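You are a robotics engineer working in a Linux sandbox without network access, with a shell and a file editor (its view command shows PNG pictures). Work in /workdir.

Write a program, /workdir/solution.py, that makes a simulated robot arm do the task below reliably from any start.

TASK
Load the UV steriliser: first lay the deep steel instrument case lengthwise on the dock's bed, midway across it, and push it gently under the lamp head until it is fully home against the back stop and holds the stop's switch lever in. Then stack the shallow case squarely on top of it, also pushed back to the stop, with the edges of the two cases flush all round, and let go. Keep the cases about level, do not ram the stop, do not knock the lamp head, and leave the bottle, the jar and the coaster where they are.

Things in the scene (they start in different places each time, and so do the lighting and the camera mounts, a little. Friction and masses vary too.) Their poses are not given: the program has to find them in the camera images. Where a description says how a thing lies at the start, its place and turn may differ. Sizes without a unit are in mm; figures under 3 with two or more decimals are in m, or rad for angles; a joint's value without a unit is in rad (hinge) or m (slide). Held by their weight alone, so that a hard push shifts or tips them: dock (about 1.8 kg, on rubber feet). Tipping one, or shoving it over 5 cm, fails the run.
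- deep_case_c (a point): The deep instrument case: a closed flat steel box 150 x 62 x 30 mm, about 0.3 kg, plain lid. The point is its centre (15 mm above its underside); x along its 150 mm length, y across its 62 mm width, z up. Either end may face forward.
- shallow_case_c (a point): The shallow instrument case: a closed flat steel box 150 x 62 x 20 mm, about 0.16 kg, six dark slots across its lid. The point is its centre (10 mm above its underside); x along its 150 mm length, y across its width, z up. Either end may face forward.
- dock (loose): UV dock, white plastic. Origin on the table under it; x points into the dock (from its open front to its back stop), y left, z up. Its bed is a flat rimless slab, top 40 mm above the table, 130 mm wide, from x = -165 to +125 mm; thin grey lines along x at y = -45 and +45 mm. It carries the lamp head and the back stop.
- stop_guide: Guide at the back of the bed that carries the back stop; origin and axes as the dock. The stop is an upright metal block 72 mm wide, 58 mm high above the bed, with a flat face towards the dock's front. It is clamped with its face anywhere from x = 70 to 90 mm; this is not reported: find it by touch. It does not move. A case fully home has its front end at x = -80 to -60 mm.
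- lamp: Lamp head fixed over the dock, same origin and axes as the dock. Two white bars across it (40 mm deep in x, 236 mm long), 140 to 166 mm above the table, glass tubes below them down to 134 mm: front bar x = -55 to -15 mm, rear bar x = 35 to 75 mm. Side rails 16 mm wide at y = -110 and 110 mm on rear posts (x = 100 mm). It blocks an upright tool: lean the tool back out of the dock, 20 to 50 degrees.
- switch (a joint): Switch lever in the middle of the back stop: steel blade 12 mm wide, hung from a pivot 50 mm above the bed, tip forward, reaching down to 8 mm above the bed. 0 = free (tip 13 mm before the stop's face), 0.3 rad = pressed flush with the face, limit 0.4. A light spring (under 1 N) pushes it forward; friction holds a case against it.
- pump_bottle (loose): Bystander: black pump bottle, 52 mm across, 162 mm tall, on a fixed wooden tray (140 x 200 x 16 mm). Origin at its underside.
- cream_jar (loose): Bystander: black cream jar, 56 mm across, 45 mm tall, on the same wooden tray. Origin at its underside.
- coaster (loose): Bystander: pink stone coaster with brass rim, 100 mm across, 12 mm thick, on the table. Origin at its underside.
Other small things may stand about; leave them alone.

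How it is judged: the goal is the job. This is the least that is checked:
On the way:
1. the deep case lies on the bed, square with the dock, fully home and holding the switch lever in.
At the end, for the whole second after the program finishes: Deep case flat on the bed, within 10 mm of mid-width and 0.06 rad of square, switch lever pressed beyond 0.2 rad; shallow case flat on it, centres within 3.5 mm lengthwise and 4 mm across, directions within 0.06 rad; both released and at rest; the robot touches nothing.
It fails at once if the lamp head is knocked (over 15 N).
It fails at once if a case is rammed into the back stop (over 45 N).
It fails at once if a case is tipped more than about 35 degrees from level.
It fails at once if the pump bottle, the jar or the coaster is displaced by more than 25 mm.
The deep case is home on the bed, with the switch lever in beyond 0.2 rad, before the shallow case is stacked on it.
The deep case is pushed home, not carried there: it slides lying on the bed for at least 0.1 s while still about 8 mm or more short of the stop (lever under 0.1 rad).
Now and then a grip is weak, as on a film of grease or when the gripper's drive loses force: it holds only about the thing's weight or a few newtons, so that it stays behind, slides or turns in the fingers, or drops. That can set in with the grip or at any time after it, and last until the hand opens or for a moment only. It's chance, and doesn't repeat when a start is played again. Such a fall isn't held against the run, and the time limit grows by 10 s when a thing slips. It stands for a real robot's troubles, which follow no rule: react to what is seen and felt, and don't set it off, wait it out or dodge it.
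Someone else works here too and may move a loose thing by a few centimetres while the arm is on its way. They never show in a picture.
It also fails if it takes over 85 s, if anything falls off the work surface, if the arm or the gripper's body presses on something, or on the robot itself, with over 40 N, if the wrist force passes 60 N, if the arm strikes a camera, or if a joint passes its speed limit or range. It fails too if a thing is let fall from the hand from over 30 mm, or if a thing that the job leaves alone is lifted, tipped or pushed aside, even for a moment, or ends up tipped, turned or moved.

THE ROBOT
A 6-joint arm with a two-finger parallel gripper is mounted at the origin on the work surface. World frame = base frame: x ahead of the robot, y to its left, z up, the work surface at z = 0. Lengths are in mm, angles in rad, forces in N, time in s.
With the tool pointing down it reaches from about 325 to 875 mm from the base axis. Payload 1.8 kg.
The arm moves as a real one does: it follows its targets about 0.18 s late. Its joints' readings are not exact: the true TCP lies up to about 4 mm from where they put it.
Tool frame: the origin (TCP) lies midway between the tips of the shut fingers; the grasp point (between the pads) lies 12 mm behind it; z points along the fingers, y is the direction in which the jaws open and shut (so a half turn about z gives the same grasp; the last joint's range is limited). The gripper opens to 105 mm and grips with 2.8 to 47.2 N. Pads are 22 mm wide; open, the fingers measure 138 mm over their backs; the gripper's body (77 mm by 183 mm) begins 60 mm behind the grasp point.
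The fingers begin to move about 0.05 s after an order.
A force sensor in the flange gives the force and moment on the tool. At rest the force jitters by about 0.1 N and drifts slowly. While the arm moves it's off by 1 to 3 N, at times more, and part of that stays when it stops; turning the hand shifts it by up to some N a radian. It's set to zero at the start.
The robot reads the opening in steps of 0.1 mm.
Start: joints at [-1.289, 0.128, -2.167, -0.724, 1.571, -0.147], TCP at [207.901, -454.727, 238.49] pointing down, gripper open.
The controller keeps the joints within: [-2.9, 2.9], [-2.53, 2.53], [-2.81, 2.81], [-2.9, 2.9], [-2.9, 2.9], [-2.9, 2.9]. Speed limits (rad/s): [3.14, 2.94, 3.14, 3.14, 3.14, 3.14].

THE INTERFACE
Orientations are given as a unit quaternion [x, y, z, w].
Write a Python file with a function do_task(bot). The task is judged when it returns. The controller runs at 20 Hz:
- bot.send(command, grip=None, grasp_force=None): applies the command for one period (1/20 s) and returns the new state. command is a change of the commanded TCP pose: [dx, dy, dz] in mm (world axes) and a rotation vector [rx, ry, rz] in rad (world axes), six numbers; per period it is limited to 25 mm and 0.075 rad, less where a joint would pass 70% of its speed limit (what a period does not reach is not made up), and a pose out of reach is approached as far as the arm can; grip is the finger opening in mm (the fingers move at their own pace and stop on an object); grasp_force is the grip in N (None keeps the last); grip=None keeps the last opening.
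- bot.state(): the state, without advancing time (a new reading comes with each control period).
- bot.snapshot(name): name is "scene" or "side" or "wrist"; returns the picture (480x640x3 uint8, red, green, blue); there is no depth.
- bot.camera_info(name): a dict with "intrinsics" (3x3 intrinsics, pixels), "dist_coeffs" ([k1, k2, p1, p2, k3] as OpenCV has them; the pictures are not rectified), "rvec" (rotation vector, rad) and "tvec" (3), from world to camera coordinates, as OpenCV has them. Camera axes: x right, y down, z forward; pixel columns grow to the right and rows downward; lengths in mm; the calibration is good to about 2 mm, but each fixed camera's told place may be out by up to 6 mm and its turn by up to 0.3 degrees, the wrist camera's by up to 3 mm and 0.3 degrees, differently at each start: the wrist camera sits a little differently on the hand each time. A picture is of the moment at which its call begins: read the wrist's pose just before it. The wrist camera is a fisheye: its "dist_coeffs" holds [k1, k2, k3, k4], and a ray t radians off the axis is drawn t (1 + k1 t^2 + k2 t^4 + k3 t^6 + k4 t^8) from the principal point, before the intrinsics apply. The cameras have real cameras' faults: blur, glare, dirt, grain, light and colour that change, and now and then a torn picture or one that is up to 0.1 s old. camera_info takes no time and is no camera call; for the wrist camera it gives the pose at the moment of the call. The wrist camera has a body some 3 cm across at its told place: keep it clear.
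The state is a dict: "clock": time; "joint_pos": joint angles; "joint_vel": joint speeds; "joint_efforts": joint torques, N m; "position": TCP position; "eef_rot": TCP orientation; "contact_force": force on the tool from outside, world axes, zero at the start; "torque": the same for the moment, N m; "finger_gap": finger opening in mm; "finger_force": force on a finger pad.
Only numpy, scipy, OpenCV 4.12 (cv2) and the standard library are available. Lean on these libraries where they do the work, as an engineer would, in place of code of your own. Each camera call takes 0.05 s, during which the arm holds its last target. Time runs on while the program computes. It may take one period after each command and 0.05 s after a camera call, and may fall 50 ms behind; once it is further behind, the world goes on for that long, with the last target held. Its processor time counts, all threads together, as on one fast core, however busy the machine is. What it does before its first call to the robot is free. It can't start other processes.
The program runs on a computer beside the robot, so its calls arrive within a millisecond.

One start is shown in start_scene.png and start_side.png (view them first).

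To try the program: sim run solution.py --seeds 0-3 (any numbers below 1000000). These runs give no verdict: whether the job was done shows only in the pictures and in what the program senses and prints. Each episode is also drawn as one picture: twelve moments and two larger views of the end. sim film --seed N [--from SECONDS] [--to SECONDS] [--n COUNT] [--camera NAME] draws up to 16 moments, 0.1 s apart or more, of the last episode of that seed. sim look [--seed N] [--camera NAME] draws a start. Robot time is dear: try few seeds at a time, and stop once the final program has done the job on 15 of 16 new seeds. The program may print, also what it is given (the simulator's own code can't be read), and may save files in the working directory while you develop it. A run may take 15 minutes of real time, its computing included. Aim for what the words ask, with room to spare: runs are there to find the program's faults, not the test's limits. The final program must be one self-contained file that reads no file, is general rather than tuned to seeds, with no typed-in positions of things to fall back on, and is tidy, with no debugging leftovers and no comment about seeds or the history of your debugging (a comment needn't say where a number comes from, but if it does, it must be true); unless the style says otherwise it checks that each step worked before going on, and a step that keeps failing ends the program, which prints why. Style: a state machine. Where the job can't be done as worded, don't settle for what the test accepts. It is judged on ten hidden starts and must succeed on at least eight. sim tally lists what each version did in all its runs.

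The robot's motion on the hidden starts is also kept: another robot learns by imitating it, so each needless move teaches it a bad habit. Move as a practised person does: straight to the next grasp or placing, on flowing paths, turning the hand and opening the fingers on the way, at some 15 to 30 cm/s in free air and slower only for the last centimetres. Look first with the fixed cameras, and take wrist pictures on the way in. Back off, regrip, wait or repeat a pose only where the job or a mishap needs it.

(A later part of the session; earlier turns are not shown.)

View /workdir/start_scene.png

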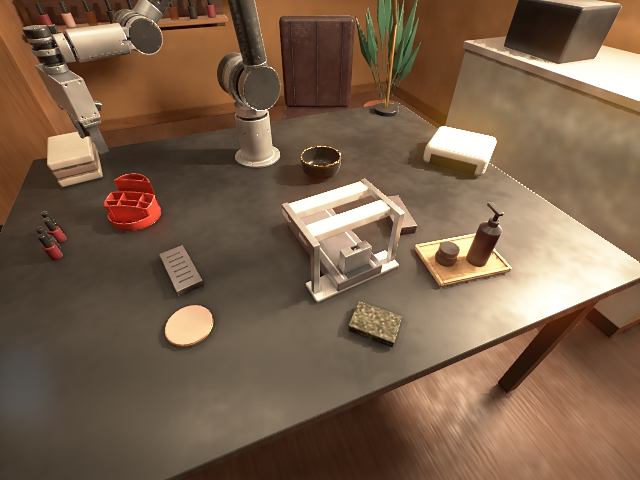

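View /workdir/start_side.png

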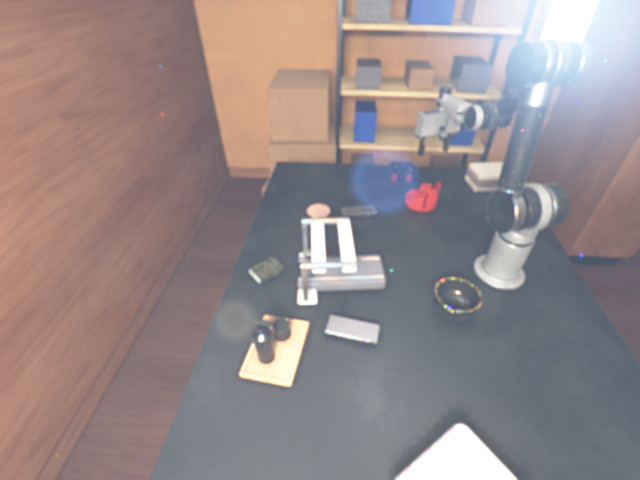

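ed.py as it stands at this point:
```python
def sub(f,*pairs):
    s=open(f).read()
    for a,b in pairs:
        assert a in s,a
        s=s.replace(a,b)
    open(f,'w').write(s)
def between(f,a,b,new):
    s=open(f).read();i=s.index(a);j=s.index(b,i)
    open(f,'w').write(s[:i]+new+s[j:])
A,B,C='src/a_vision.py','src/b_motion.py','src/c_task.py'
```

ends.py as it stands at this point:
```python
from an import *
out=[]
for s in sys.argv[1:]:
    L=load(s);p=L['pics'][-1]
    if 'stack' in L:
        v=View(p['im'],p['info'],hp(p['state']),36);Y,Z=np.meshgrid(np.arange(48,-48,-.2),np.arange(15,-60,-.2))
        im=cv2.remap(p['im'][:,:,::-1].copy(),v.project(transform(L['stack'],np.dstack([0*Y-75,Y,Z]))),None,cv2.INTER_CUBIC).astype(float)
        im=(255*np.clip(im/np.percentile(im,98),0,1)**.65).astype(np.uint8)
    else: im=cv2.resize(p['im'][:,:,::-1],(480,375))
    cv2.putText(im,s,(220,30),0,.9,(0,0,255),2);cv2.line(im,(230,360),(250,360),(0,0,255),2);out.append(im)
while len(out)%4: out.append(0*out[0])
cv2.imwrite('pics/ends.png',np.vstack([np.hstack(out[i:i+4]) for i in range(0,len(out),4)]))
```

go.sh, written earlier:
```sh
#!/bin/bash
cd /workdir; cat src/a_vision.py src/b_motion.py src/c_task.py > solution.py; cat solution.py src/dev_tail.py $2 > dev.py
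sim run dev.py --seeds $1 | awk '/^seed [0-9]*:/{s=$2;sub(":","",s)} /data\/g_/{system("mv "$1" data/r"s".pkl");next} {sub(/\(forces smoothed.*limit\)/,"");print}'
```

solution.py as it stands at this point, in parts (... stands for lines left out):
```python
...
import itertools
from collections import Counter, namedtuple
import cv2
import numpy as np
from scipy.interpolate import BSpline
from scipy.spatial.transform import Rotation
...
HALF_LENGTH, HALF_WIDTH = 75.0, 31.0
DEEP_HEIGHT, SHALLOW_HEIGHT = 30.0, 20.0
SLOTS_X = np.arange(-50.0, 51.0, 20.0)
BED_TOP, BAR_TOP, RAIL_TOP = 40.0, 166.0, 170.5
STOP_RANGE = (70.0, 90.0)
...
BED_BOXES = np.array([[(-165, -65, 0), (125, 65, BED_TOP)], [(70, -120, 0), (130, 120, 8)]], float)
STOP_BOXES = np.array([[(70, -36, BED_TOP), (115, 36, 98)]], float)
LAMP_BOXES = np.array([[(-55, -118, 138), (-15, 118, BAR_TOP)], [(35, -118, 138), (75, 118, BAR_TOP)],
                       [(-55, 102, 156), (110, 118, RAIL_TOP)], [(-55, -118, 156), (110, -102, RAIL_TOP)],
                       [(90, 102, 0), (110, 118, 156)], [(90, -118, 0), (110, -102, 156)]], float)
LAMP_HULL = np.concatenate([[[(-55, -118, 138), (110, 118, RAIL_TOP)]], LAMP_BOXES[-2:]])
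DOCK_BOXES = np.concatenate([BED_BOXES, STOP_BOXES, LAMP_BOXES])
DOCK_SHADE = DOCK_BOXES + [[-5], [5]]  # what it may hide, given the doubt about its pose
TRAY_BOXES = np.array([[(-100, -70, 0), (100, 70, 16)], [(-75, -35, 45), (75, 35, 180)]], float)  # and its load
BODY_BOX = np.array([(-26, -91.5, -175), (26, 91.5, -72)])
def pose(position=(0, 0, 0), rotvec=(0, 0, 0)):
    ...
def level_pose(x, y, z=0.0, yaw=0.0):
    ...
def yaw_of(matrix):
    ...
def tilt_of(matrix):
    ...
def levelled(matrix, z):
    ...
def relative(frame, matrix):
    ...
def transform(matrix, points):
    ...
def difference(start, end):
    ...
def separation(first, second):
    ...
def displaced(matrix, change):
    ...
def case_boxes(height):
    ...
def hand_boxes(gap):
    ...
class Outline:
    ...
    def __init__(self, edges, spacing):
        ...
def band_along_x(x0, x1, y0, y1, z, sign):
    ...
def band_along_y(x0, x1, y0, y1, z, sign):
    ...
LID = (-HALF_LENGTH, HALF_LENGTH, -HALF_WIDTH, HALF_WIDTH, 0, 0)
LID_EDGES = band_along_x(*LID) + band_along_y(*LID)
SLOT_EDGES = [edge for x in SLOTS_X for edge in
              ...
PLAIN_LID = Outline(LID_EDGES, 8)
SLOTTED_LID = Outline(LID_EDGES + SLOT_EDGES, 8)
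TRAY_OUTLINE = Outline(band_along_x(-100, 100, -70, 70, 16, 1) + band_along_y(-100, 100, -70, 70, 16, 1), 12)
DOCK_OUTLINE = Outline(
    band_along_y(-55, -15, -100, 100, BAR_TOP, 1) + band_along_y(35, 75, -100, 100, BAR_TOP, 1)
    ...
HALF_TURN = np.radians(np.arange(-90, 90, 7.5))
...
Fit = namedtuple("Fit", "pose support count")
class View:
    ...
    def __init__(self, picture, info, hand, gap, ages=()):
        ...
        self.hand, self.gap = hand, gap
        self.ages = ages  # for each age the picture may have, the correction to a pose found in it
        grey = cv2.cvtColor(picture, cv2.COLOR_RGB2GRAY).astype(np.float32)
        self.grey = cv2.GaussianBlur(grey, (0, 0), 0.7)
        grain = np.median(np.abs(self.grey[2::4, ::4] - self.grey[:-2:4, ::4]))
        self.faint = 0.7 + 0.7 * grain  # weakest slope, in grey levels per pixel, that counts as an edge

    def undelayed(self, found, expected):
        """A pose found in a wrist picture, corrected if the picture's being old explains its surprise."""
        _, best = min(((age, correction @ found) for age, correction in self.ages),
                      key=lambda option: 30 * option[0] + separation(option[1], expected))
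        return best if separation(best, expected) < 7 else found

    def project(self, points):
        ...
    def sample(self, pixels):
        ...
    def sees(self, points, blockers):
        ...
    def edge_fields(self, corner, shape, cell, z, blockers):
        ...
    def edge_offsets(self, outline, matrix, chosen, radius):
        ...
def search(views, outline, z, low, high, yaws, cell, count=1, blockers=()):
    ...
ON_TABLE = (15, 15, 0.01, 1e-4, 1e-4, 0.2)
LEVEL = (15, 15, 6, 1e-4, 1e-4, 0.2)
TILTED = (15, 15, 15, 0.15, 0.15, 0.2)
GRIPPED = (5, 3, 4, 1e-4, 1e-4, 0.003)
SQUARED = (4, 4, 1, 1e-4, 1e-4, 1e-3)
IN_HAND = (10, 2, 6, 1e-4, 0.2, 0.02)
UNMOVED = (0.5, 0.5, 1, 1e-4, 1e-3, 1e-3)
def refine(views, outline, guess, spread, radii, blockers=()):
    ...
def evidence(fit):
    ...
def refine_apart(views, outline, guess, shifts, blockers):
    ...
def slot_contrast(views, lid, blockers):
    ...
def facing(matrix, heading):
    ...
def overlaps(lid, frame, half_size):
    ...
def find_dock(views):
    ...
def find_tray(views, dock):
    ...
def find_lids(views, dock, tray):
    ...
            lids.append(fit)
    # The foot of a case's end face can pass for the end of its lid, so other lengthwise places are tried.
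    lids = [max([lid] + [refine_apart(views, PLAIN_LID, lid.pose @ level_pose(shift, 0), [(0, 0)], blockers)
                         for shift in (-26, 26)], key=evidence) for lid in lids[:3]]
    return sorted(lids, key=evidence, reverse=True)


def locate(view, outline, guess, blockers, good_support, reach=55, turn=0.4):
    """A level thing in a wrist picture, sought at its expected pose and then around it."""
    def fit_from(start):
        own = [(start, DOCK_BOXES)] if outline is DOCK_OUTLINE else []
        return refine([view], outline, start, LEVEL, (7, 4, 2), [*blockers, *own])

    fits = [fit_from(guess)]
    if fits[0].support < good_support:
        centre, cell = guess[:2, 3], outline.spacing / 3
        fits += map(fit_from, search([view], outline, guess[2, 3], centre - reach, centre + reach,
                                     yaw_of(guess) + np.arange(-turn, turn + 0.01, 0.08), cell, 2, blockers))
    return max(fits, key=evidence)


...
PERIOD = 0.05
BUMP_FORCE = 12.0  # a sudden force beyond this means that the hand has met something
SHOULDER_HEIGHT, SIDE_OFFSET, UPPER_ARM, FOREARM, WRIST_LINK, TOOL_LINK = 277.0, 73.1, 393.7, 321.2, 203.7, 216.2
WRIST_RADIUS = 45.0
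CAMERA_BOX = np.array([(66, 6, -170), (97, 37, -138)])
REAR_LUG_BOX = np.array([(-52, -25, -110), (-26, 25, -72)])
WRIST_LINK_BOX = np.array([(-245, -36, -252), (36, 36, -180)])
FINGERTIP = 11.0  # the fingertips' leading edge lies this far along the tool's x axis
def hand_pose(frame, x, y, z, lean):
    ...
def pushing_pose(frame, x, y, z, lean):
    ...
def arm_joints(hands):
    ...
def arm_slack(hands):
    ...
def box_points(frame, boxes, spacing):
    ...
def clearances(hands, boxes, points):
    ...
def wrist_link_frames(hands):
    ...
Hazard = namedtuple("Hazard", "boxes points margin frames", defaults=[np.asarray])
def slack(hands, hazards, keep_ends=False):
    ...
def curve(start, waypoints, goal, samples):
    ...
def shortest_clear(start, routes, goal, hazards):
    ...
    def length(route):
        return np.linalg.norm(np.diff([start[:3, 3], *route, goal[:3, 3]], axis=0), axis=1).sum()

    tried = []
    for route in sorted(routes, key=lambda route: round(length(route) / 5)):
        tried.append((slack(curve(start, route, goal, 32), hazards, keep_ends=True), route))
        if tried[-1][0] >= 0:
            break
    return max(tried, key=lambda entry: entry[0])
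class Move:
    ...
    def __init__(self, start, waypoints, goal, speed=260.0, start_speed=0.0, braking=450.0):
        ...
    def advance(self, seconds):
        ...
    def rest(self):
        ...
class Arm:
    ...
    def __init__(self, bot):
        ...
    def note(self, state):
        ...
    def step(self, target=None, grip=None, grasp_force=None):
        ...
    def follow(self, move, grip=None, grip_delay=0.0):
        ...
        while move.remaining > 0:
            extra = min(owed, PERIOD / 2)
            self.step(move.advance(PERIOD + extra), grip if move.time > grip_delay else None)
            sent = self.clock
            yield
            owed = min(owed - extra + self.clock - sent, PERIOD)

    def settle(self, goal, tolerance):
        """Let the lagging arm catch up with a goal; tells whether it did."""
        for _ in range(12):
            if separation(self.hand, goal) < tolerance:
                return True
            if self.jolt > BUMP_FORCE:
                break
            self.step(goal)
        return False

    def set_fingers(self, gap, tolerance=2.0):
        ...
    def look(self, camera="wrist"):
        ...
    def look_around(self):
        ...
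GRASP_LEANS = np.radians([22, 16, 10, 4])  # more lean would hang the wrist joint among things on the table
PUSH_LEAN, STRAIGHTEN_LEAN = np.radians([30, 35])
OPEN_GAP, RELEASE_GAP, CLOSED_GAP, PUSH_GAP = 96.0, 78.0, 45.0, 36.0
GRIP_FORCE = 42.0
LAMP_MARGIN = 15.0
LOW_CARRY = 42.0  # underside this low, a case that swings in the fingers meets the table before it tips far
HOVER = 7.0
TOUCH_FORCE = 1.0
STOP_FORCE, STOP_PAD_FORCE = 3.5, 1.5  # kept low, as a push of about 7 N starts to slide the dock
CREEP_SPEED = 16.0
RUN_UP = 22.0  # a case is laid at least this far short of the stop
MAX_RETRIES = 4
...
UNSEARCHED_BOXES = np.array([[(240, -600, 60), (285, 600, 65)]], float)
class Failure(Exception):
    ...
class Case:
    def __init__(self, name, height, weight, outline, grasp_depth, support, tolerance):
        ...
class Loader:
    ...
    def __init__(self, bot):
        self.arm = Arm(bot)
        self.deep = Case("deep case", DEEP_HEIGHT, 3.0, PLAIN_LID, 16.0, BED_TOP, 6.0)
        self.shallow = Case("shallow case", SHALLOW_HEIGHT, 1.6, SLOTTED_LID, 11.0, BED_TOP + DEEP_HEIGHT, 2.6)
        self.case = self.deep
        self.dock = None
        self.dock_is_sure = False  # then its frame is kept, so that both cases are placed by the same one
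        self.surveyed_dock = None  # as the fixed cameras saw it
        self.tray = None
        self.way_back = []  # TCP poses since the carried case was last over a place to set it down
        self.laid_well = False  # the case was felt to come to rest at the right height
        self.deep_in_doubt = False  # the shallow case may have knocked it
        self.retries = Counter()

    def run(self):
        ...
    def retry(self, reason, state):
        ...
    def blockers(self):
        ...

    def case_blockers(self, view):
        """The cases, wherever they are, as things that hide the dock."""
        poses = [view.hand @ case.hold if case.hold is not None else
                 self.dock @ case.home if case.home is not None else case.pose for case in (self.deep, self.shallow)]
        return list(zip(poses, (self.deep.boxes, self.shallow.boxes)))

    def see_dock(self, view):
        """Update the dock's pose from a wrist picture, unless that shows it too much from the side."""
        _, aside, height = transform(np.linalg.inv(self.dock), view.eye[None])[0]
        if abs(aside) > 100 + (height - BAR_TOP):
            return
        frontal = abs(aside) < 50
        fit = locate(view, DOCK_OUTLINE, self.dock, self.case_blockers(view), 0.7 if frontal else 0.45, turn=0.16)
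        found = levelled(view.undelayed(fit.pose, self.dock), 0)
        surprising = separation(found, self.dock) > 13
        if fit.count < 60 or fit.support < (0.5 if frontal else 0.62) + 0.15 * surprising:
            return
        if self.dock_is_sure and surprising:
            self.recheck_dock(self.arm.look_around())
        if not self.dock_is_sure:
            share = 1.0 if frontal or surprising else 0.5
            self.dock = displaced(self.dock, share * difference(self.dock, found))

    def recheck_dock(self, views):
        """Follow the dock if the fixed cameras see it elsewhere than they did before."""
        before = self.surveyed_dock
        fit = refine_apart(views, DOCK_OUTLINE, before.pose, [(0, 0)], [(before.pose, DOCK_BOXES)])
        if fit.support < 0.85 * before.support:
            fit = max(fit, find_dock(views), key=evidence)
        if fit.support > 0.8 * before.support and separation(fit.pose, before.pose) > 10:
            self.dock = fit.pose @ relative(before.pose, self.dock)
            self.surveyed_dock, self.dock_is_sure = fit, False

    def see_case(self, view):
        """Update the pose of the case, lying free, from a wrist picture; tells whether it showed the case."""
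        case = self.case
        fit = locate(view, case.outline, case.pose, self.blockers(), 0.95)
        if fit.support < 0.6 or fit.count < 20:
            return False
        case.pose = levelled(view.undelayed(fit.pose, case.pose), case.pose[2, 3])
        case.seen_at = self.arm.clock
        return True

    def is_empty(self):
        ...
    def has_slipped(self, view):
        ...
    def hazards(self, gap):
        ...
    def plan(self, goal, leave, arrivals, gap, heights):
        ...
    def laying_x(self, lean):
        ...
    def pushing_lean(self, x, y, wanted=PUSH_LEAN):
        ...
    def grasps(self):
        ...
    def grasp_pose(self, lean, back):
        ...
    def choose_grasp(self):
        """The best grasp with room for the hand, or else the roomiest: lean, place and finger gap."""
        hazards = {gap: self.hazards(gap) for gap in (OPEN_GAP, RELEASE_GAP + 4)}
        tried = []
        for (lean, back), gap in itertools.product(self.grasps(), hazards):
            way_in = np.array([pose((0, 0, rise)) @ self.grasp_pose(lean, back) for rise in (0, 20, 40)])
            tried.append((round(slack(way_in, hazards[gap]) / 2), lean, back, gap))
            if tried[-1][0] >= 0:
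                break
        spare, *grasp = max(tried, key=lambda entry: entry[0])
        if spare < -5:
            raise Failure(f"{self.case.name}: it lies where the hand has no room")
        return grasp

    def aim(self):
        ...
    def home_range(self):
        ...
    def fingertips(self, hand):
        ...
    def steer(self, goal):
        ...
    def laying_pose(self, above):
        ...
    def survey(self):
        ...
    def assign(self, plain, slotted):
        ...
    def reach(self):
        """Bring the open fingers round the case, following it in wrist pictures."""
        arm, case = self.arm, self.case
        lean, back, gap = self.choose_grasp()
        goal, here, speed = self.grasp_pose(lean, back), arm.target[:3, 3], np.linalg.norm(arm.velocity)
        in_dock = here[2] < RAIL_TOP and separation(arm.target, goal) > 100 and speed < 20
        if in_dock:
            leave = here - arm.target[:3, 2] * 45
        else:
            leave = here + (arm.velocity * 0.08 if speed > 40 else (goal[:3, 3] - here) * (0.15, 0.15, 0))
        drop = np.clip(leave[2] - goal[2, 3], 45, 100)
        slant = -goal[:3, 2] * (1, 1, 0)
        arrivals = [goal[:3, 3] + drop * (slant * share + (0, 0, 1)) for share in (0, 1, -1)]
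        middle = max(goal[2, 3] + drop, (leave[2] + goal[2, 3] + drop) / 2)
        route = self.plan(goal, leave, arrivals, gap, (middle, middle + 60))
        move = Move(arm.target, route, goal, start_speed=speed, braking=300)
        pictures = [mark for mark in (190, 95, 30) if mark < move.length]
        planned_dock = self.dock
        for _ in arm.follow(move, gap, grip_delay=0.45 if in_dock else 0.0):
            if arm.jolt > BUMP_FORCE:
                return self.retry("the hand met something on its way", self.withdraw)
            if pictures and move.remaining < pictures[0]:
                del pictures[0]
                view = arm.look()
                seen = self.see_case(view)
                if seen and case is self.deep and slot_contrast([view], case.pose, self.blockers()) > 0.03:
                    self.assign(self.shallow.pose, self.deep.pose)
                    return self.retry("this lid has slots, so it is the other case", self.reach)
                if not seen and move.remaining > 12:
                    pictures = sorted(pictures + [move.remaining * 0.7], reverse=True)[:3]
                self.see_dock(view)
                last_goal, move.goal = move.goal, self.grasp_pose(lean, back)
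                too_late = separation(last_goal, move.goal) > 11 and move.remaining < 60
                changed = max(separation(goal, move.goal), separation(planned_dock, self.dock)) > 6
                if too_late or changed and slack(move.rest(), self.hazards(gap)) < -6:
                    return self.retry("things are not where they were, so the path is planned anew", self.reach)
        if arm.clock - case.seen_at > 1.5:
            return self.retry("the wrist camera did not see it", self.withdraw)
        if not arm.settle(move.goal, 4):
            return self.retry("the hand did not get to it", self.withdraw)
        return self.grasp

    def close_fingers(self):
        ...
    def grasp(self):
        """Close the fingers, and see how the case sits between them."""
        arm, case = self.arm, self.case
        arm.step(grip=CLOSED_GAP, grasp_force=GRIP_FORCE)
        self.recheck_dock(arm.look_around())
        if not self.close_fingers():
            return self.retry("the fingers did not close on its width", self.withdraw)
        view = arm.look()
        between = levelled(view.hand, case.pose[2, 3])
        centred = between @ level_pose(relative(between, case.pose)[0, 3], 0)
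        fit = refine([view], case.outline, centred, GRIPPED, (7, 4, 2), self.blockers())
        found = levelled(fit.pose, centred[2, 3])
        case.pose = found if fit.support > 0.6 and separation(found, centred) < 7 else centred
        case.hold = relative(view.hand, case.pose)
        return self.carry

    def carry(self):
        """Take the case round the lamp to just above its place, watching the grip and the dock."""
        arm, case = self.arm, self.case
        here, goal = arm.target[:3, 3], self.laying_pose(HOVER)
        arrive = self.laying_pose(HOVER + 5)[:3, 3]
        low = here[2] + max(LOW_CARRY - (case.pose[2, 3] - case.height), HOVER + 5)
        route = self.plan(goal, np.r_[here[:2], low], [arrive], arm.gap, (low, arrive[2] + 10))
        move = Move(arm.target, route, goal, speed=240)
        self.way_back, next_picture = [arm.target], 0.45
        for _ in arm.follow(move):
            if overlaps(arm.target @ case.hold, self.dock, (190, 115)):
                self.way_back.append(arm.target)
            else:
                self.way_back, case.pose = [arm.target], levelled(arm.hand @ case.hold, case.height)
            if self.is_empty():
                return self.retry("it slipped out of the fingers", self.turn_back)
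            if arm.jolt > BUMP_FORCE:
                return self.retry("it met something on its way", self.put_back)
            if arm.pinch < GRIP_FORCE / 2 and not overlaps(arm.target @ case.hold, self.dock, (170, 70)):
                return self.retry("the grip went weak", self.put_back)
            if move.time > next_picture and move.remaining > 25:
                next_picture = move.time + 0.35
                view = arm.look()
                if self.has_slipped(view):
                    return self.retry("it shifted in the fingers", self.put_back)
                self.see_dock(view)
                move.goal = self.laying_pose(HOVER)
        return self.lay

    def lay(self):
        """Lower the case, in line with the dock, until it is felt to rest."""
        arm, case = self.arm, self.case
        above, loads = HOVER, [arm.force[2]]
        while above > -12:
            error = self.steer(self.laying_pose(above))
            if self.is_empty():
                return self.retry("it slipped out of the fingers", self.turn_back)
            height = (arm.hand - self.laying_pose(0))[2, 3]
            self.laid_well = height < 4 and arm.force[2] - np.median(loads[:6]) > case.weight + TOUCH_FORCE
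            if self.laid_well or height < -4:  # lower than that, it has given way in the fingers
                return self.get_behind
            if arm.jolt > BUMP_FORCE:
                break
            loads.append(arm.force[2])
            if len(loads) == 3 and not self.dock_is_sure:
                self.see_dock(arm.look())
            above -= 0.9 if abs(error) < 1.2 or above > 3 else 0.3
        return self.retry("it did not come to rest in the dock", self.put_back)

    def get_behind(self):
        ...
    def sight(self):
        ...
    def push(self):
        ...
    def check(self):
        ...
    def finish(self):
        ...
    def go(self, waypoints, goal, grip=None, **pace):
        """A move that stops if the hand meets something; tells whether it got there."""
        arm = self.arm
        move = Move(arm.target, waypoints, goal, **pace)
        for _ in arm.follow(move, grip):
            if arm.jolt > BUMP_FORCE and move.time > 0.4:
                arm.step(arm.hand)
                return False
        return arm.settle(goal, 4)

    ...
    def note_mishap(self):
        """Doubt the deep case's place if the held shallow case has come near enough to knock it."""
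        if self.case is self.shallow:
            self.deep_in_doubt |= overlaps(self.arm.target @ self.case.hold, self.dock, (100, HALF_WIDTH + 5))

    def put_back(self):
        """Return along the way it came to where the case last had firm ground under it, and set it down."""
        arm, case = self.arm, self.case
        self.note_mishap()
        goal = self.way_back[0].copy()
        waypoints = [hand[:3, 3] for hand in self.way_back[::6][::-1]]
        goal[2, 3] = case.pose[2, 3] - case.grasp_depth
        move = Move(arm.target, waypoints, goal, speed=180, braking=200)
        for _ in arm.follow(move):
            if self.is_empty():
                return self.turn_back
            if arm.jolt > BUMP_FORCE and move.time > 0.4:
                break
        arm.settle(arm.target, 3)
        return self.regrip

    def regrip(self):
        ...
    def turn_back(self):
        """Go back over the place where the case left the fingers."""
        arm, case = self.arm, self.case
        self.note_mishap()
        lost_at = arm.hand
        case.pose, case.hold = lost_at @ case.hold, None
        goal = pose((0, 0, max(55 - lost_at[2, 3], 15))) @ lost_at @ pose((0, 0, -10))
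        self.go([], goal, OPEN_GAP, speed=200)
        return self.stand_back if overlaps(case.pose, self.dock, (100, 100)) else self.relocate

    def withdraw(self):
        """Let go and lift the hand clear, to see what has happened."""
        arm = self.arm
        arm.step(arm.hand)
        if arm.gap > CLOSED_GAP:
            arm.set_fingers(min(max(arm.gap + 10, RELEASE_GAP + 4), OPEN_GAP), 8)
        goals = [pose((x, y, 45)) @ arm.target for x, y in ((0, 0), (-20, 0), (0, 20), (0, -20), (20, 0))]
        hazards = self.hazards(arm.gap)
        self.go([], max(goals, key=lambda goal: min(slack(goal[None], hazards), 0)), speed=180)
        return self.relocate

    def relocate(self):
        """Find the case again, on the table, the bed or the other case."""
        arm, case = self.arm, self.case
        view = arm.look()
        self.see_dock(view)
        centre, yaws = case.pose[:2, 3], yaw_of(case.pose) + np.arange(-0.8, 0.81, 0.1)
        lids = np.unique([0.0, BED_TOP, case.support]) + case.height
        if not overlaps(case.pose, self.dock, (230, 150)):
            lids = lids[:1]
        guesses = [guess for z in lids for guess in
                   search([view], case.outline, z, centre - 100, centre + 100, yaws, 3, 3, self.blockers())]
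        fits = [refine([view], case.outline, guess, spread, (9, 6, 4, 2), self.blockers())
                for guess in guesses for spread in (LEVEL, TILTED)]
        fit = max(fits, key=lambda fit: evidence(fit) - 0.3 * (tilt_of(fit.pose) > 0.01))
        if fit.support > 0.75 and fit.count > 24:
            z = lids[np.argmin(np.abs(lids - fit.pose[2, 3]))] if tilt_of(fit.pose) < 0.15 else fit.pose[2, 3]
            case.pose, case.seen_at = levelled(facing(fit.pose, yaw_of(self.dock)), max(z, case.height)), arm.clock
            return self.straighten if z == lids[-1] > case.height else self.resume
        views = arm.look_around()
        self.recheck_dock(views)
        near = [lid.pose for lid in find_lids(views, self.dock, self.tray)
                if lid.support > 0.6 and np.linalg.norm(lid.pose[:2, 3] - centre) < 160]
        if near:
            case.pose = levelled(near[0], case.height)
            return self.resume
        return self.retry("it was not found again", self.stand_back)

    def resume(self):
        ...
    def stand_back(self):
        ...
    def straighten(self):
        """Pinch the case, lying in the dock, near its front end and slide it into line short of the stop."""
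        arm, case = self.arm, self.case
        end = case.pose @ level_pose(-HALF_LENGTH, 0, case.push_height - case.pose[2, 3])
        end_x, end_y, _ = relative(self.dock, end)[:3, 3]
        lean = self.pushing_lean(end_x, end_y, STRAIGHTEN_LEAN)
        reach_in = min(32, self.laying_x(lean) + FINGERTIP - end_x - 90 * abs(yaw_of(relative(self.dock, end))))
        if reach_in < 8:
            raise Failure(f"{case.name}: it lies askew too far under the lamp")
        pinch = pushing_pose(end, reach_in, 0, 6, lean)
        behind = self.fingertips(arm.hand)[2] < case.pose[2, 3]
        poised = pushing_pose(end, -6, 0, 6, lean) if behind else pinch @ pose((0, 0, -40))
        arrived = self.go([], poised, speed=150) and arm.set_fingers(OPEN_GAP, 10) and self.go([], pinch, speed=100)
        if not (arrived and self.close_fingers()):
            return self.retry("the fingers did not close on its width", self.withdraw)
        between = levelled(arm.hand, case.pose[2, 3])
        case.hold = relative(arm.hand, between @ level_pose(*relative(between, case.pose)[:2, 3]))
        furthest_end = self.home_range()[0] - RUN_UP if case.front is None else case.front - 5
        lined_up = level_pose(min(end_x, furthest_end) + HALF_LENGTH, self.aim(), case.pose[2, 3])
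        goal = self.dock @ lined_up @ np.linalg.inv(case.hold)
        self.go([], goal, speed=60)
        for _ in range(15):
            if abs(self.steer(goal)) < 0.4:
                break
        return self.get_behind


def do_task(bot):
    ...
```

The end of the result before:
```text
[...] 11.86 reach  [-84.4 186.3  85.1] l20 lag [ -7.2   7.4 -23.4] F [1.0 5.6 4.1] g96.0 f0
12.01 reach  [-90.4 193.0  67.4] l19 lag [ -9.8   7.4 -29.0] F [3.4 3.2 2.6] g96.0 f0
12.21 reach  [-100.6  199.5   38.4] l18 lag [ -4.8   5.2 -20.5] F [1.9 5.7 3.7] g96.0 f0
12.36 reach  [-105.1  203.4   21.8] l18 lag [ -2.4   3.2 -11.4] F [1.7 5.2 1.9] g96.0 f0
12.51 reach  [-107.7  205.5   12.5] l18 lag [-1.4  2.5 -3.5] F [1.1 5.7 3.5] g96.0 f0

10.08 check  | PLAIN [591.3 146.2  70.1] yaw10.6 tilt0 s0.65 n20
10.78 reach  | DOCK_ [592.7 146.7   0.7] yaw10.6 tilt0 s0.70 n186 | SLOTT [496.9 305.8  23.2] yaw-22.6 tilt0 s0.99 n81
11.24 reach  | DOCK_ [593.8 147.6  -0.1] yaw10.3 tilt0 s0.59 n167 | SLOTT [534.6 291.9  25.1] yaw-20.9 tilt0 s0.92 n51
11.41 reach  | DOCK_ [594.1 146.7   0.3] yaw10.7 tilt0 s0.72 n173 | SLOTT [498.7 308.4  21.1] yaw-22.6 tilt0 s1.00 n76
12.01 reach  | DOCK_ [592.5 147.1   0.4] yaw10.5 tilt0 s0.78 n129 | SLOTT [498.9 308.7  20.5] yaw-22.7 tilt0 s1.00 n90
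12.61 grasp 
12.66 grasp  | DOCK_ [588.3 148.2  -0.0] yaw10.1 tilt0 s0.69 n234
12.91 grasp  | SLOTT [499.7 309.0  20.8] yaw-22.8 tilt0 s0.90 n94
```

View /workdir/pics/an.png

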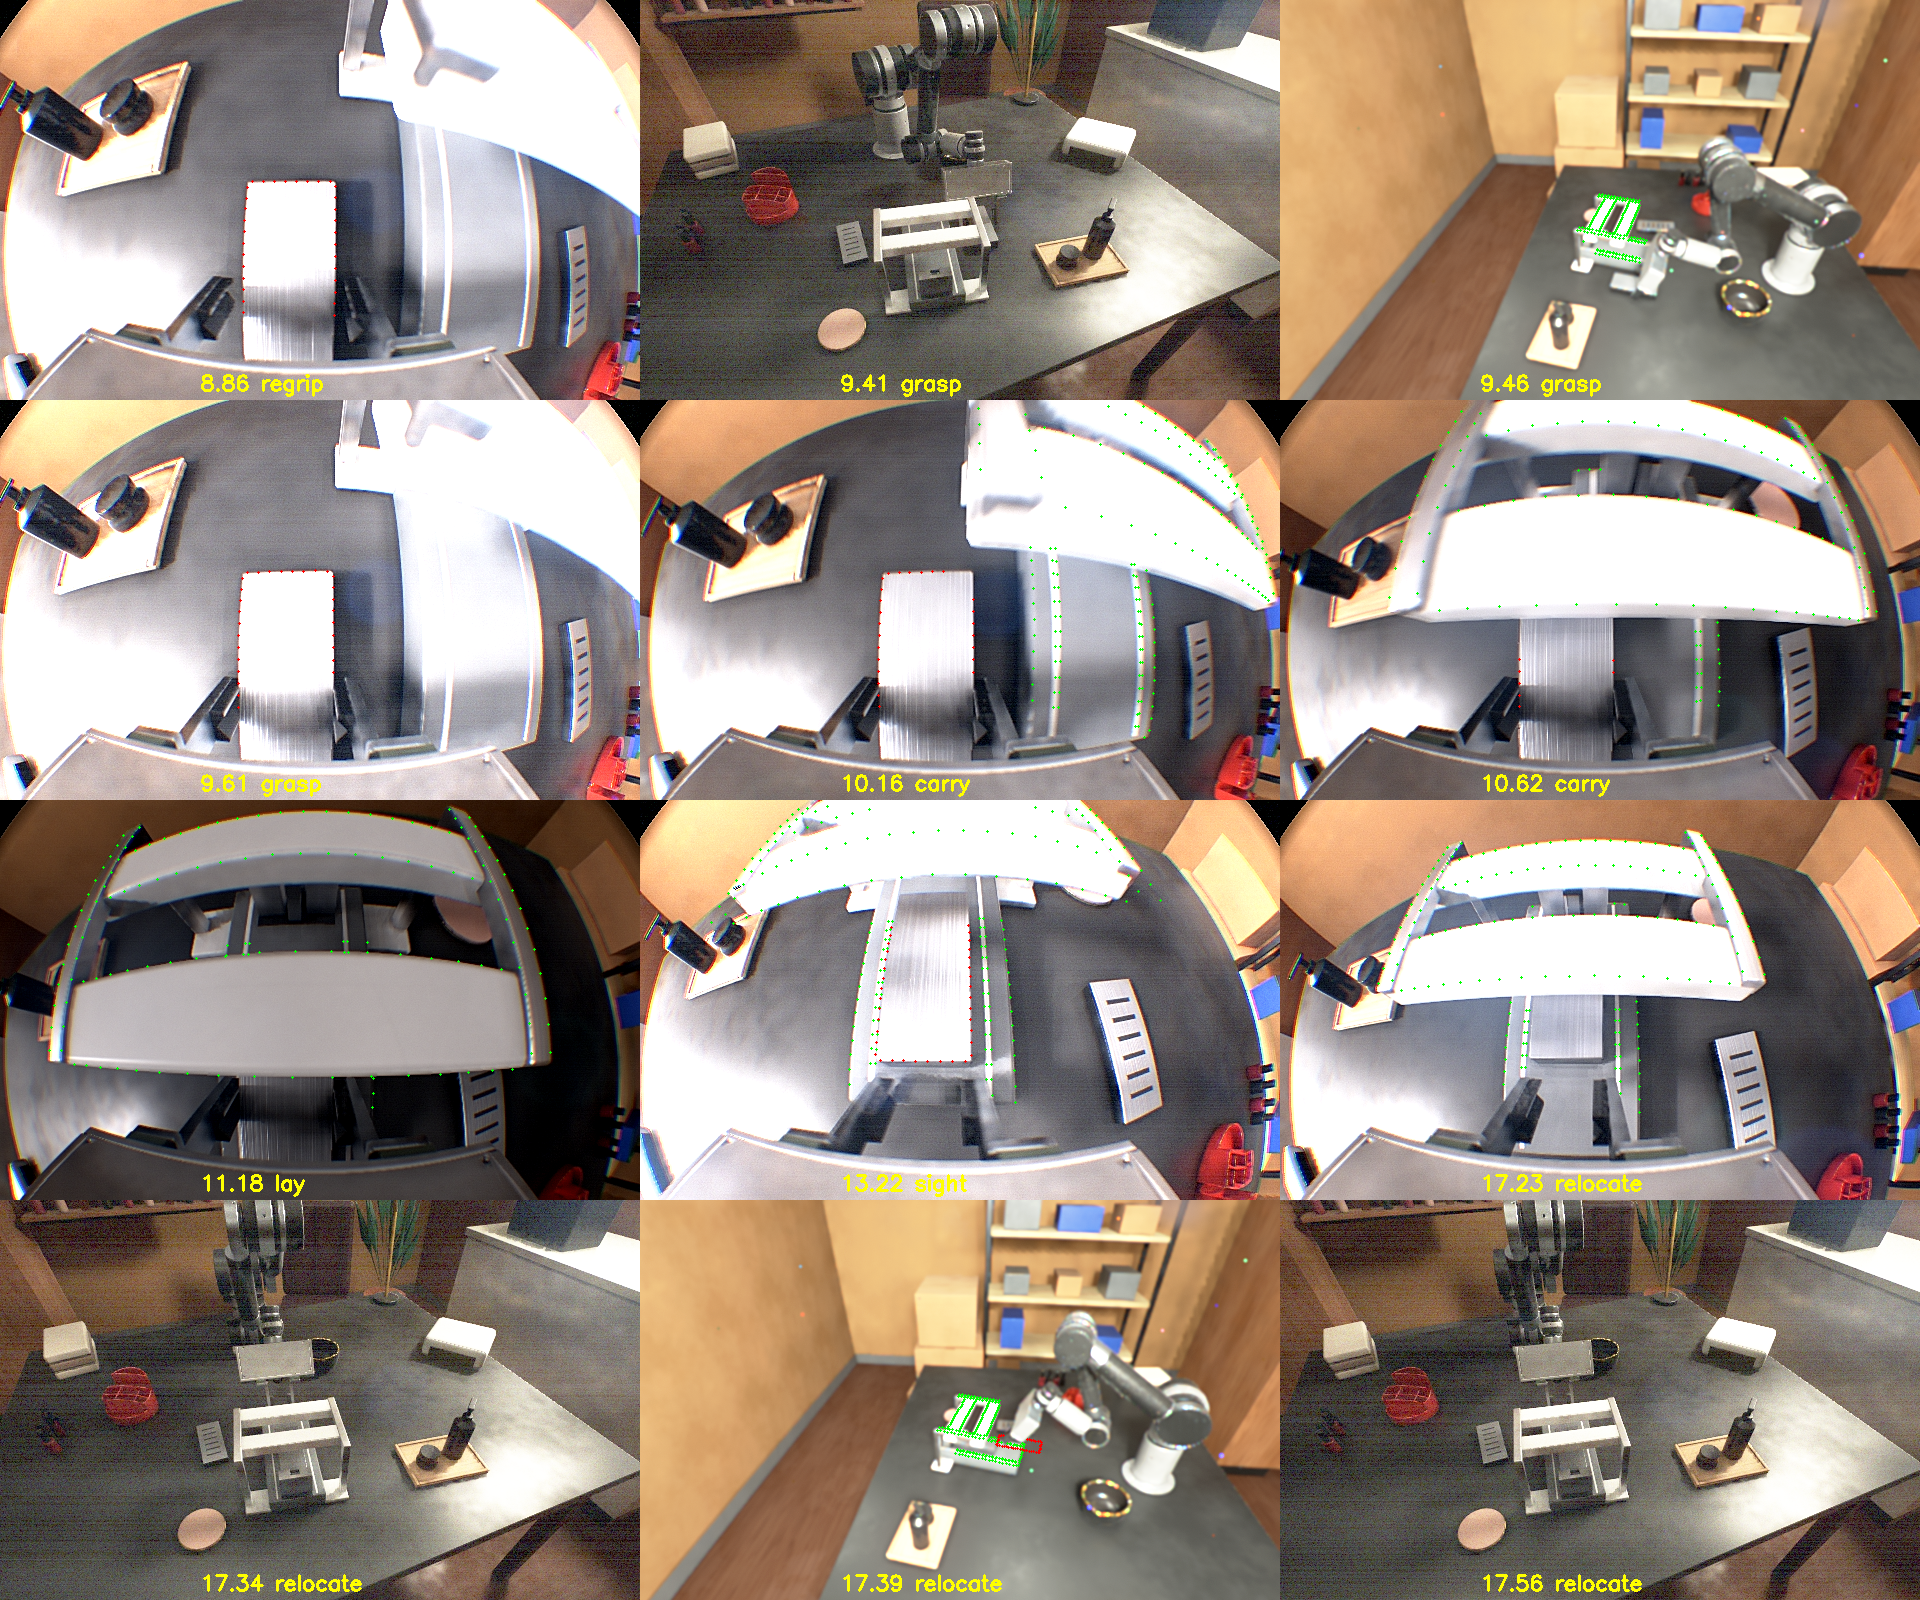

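```bash
cd /workdir; python3 - <<'E'
from ed import *
s=open(A).read();s=s[:s.index('def locate(')]+'''def locate_lid(view, outline, expected, blockers):
    """A level lid in a wrist picture, sought at its expected pose and then around it."""
    def best_of(guesses):
        return max((refine([view], outline, guess, LEVEL, (7, 4, 2), blockers) for guess in guesses), key=evidence)

    in_place = best_of(view.apparent(expected))
    if in_place.support > 0.95:
        return in_place
    centre, yaws = expected[:2, 3], yaw_of(expected) + np.arange(-0.4, 0.41, 0.08)
    moved = best_of(search([view], outline, expected[2, 3], centre - 55, centre + 55, yaws, 2.7, 2, blockers))
    if outline is SLOTTED_LID:  # it also fits fairly well a slot or two further along
        moved = best_of([moved.pose @ level_pose(shift, 0) for shift in (0, -20, 20, -40, 40)])
    return moved if evidence(moved) > evidence(in_place) + 0.3 else in_place
'''
open(A,'w').write(s)
sub(A,("    def undelayed(",'''    def apparent(self, matrix):
        """Where a thing at rest seems to be in a wrist picture, for each age the picture may have."""
        return [relative(correction, matrix) for _, correction in self.ages]

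    def undelayed('''))
between(C,"    def see_dock(self","    def recheck_dock(",'''    def see_dock(self, view):
        """Refine the dock's pose from a wrist picture. Whether it was moved is for the fixed cameras to say."""
        _, aside, height = transform(np.linalg.inv(self.dock), view.eye[None])[0]
        if abs(aside) > 100 + (height - BAR_TOP):
            return
        frontal, blockers = abs(aside) < 50, self.case_blockers(view)
        guesses = view.apparent(self.dock)
        if not self.dock_is_sure:
            guesses += [self.dock @ level_pose(*shift) for shift in ((7, 0), (-7, 0), (0, 7), (0, -7))]
        fit = max((refine([view], DOCK_OUTLINE, guess, LEVEL, (9, 4, 2), [*blockers, (guess, DOCK_BOXES)])
                   for guess in guesses), key=evidence)
        found = levelled(view.undelayed(fit.pose, self.dock), 0)
        if fit.count < 60:
            return
        if fit.support < 0.25 or separation(found, self.dock) > 16:
            self.recheck_dock(self.arm.look_around())
        elif not self.dock_is_sure and fit.support > (0.5 if frontal else 0.62):
            self.dock = displaced(self.dock, (1.0 if frontal else 0.5) * difference(self.dock, found))
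            self.dock_is_sure = frontal and fit.support > 0.8 and np.linalg.norm(self.arm.velocity) < 50

''')
sub(C,("locate(view, case.outline, case.pose, self.blockers(), 0.95)","locate_lid(view, case.outline, case.pose, self.blockers())"),
('''            if arm.jolt > BUMP_FORCE:
                return self.retry("it met something on its way", self.put_back)
            if arm.pinch < GRIP_FORCE / 2 and not overlaps(arm.target @ case.hold, self.dock, (170, 70)):
''','''            if arm.jolt > BUMP_FORCE:
                return self.lay if move.remaining < 12 else self.retry("it met something", self.put_back)
            # Once the case is about to be over its support, going on is the quickest way to safety.
            committed = overlaps(arm.hand @ case.hold, self.dock, (175, 75) if case is self.deep else (90, 43))
            if arm.pinch < GRIP_FORCE / 2 and not committed:
'''),("if self.has_slipped(view):","if not committed and self.has_slipped(view):"),
('''            self.laid_well = height < 4 and arm.force[2] - np.median(loads[:6]) > case.weight + TOUCH_FORCE
            if self.laid_well or height < -4:  # lower than that, it has given way in the fingers
                return self.get_behind
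''','''            relief = arm.force[2] - np.median(loads[:6]) - case.weight
            self.laid_well = height < 4 and relief > TOUCH_FORCE
            # It rests early if it has sunk in the fingers, and late if it gives way in them.
            if self.laid_well or relief > 5 * TOUCH_FORCE or height < -4:
                return self.get_behind
'''),("above, loads = HOVER, [arm.force[2]]","above, loads = HOVER, [arm.steady_force[2] - case.weight / 4]"),
('''        self.note_mishap()
        goal = self.way_back[0].copy()
        waypoints = [hand[:3, 3] for hand in self.way_back[::6][::-1]]
''','''        if len(self.way_back) > 1:
            arm.halt()
        self.note_mishap()
        goal = self.way_back[0].copy()
        waypoints = [hand[:3, 3] for hand in self.way_back[::6][::-1]
                     if separation(hand, goal) <= separation(arm.target, goal)]
'''),("self.arm.target @ self.case.hold, self.dock, (100, HALF_WIDTH + 5)","self.arm.hand @ self.case.hold, self.dock, (100, HALF_WIDTH + 15)"),
("                arm.step(arm.hand)\n                return False","                arm.halt()\n                return False"),
("        arm.step(arm.hand)\n        if arm.gap > CLOSED_GAP","        arm.halt()\n        if arm.gap > CLOSED_GAP"),
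("yaws, 3, 3, self.blockers())]\n","yaws, 3, 3, self.blockers())]\n        guesses += [locate_lid(view, case.outline, levelled(case.pose, z), self.blockers()).pose for z in lids]\n"),
("if fit.support > 0.75 and fit.count > 24:","if fit.support > 0.7 and fit.count > 20:"))
sub(C,("[arm.steady_force[2] - case.weight / 4]","[min(arm.force[2], arm.steady_force[2])]"))
between(C,"        end = case.pose @ level_pose(-HALF_LENGTH, 0, case.push","        furthest_end =",'''        end = relative(self.dock, case.pose @ level_pose(-HALF_LENGTH, 0))
        end_x, end_y, skew = *end[:2, 3], yaw_of(end)
        lean = self.pushing_lean(end_x, end_y, STRAIGHTEN_LEAN)
        room = self.laying_x(lean) + LAMP_MARGIN / 2 + FINGERTIP - end_x
        if room < 8 + HALF_WIDTH * abs(np.sin(skew)):
            raise Failure(f"{case.name}: it lies askew too far under the lamp")
        # Turning the hand swings its body towards the lamp; where it may not, the closing fingers turn the case.
        reach_in = min(32, room)
        most_yaw = (room - reach_in) / BODY_BOX[1, 1]
        grip_frame = self.dock @ level_pose(end_x, end_y, case.push_height + 6, np.clip(skew, -most_yaw, most_yaw))
        pinch = pushing_pose(grip_frame, reach_in, 0, 0, lean)
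        behind = self.fingertips(arm.hand)[2] < case.pose[2, 3]
        poised = pushing_pose(grip_frame, -14, 0, 0, lean) if behind else pinch @ pose((0, 0, -40))
        arrived = self.go([], poised, OPEN_GAP, speed=150) and arm.set_fingers(OPEN_GAP, 6)
        if not (arrived and self.go([], pinch, speed=100) and self.close_fingers()):
            return self.retry("the fingers did not close on its width", self.withdraw)
        between = levelled(arm.hand, case.pose[2, 3])
        along, across, _ = relative(between, self.dock @ end)[:3, 3]
        case.hold = relative(arm.hand, between @ level_pose(along + HALF_LENGTH, self.camera_offset))
''')
sub(C,("        along, across, _ = relative(between, self.dock @ end)[:3, 3]\n","        along = relative(between, self.dock @ end)[0, 3]\n"),
("        case.hold = relative(view.hand, case.pose)\n","        case.hold, self.camera_offset = relative(view.hand, case.pose), relative(between, case.pose)[1, 3]\n"),
("        self.laid_well = False  #","        self.camera_offset = 0.0  # how far to the left the wrist camera sees a case that the fingers centre\n        self.laid_well = False  #"),
("poised = pushing_pose(grip_frame, -14, 0, 0, lean) if behind else pinch @ pose((0, 0, -40))","poised = pushing_pose(grip_frame, -14, 0, 0 if behind else 35, self.pushing_lean(end_x - 25, end_y, lean))"))
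sub(B,("    def settle(",'''    def halt(self):
        """Take back the target's lead over the arm."""
        here = self.hand
        for _ in range(3):
            self.step(here)
            if separation(self.target, here) < 1:
                break

    def settle('''),("        if tried[-1][0] >= 0:\n            break\n    return max(tried","        if tried[-1][0] >= -1:\n            break\n    return max(tried"))
E
sed -i 's/if L.arm.clock-_F\[.t.\]<.16: return 68,f/if L.arm.clock-_F["t"]<.16: return 70,f/' src/fault.py
echo '[[606,-56,"deep","drop",70],[636,22,"shallow","weak",95],[585,46,"shallow","weak",140],[530,137,"deep","drop",300]]' > faults.json; ./go.sh 0,2,6,7 src/fault.py; python3 ends.py 0 2 6 7
```

View /workdir/pics/ends.png

```text
seed 0: ran (22.84 s, 0.84 s of it while the program computed)
  peaks : {'wrist_N': 12.38, 'joint_speed': 0.52}
  printed:
    INJECT ['deep', 'drop', 70] 6.83
    Both cases are home, 0.9 mm apart lengthwise and 1.4 mm across.
    survey@0.0 reach@0.1 grasp@5.0 carry@5.4 lay@7.2 get_behind@7.2(y3.7) sight@8.5 push@8.6(y2.3) check@11.7(y2.3) reach@11.7 grasp@14.0 carry@14.4 lay@15.9 get_behind@16.8(y1.9) sight@18.0 push@18.0(y2.4) check@19.6(y0.9) finish@19.7
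    deep case touch -61.0 seen [-61.    2.3]; shallow case touch -60.2 seen [-60.7   0.9]; 
seed 2: ran (34.69 s, 1.29 s of it while the program computed)
  peaks : {'wrist_N': 10.43, 'joint_speed': 0.51}; upsets: ['deep_case was moved 19 mm at 2.0 s']
  printed:
    INJECT ['shallow', 'weak', 95] 15.29
    15.3 s, shallow case: the grip went weak
    20.0 s, deep case: it lies out of line
    23.6 s, deep case: it lies out of line
    26.3 s, deep case: it lies out of line
    30.1 s, deep case: it lies out of line
    33.3 s, deep case: it lies out of line
    Stopped: deep case: it lies out of line, again and again
    survey@0.0 reach@0.1 grasp@3.4 carry@3.8 lay@5.9 get_behind@6.7(y-1.2) sight@8.0 push@8.0(y-0.5) check@10.7(y-0.2) reach@10.8 grasp@13.4 carry@13.8 put_back@15.3 regrip@16.9 withdraw@17.1 relocate@17.9 resume@17.9 sight@20.0 straighten@20.0 get_behind@22.6(y0.8) sight@23.5 straighten@23.6 get_behind@25.3(y-0.2) sight@26.3 straighten@26.3 get_behind@29.1(y0.4) sight@30.1 straighten@30.1 get_behind@32.3(y0.5) sight@33.2
    
seed 6: ran (25.57 s, 0.68 s of it while the program computed)
  peaks : {'wrist_N': 8.27, 'joint_speed': 0.53}
  printed:
    INJECT ['shallow', 'weak', 140] 15.36
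    15.4 s, shallow case: the grip went weak
    Both cases are home, 0.7 mm apart lengthwise and 0.3 mm across.
    survey@0.0 reach@0.1 grasp@3.5 carry@3.9 lay@5.6 get_behind@6.5(y-1.2) sight@7.8 push@7.9(y-0.0) check@11.0(y1.1) reach@11.0 grasp@13.7 carry@14.1 put_back@15.4 regrip@16.8 grasp@17.1 carry@17.4 lay@18.8 get_behind@19.6(y1.1) sight@20.8 push@20.8(y0.8) check@22.5(y0.8) finish@22.5
    deep case touch -58.8 seen [-59.2   1.1]; shallow case touch -58.2 seen [-58.2   0.8]; 
seed 7: ran (25.12 s, 0.82 s of it while the program computed)
  peaks : {'wrist_N': 9.12, 'joint_speed': 0.51}
  printed:
    INJECT ['deep', 'drop', 300] 5.18
    5.3 s, deep case: the grip went weak
    Both cases are home, 0.9 mm apart lengthwise and 1.2 mm across.
    survey@0.0 reach@0.1 grasp@3.3 carry@3.7 put_back@5.3 turn_back@5.6 relocate@6.3 resume@6.3 reach@6.3 grasp@7.6 carry@8.0 lay@9.7 get_behind@10.5(y-0.6) sight@11.8 push@11.8(y0.0) check@14.0(y0.3) reach@14.1 grasp@16.3 carry@16.7 lay@18.2 get_behind@19.1(y0.5) sight@20.3 push@20.4(y0.3) check@22.0(y1.5) finish@22.1
    deep case touch -73.1 seen [-72.7   0.3]; shallow case touch -72.2 seen [-71.8   1.5]; 
seed 0 drawn, picture: /workdir/pics/film_61_0.png
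seed 2 drawn, picture: /workdir/pics/film_61_2.png
seed 6 drawn, picture: /workdir/pics/film_61_6.png
seed 7 drawn, picture: /workdir/pics/film_61_7.png
4 run
```

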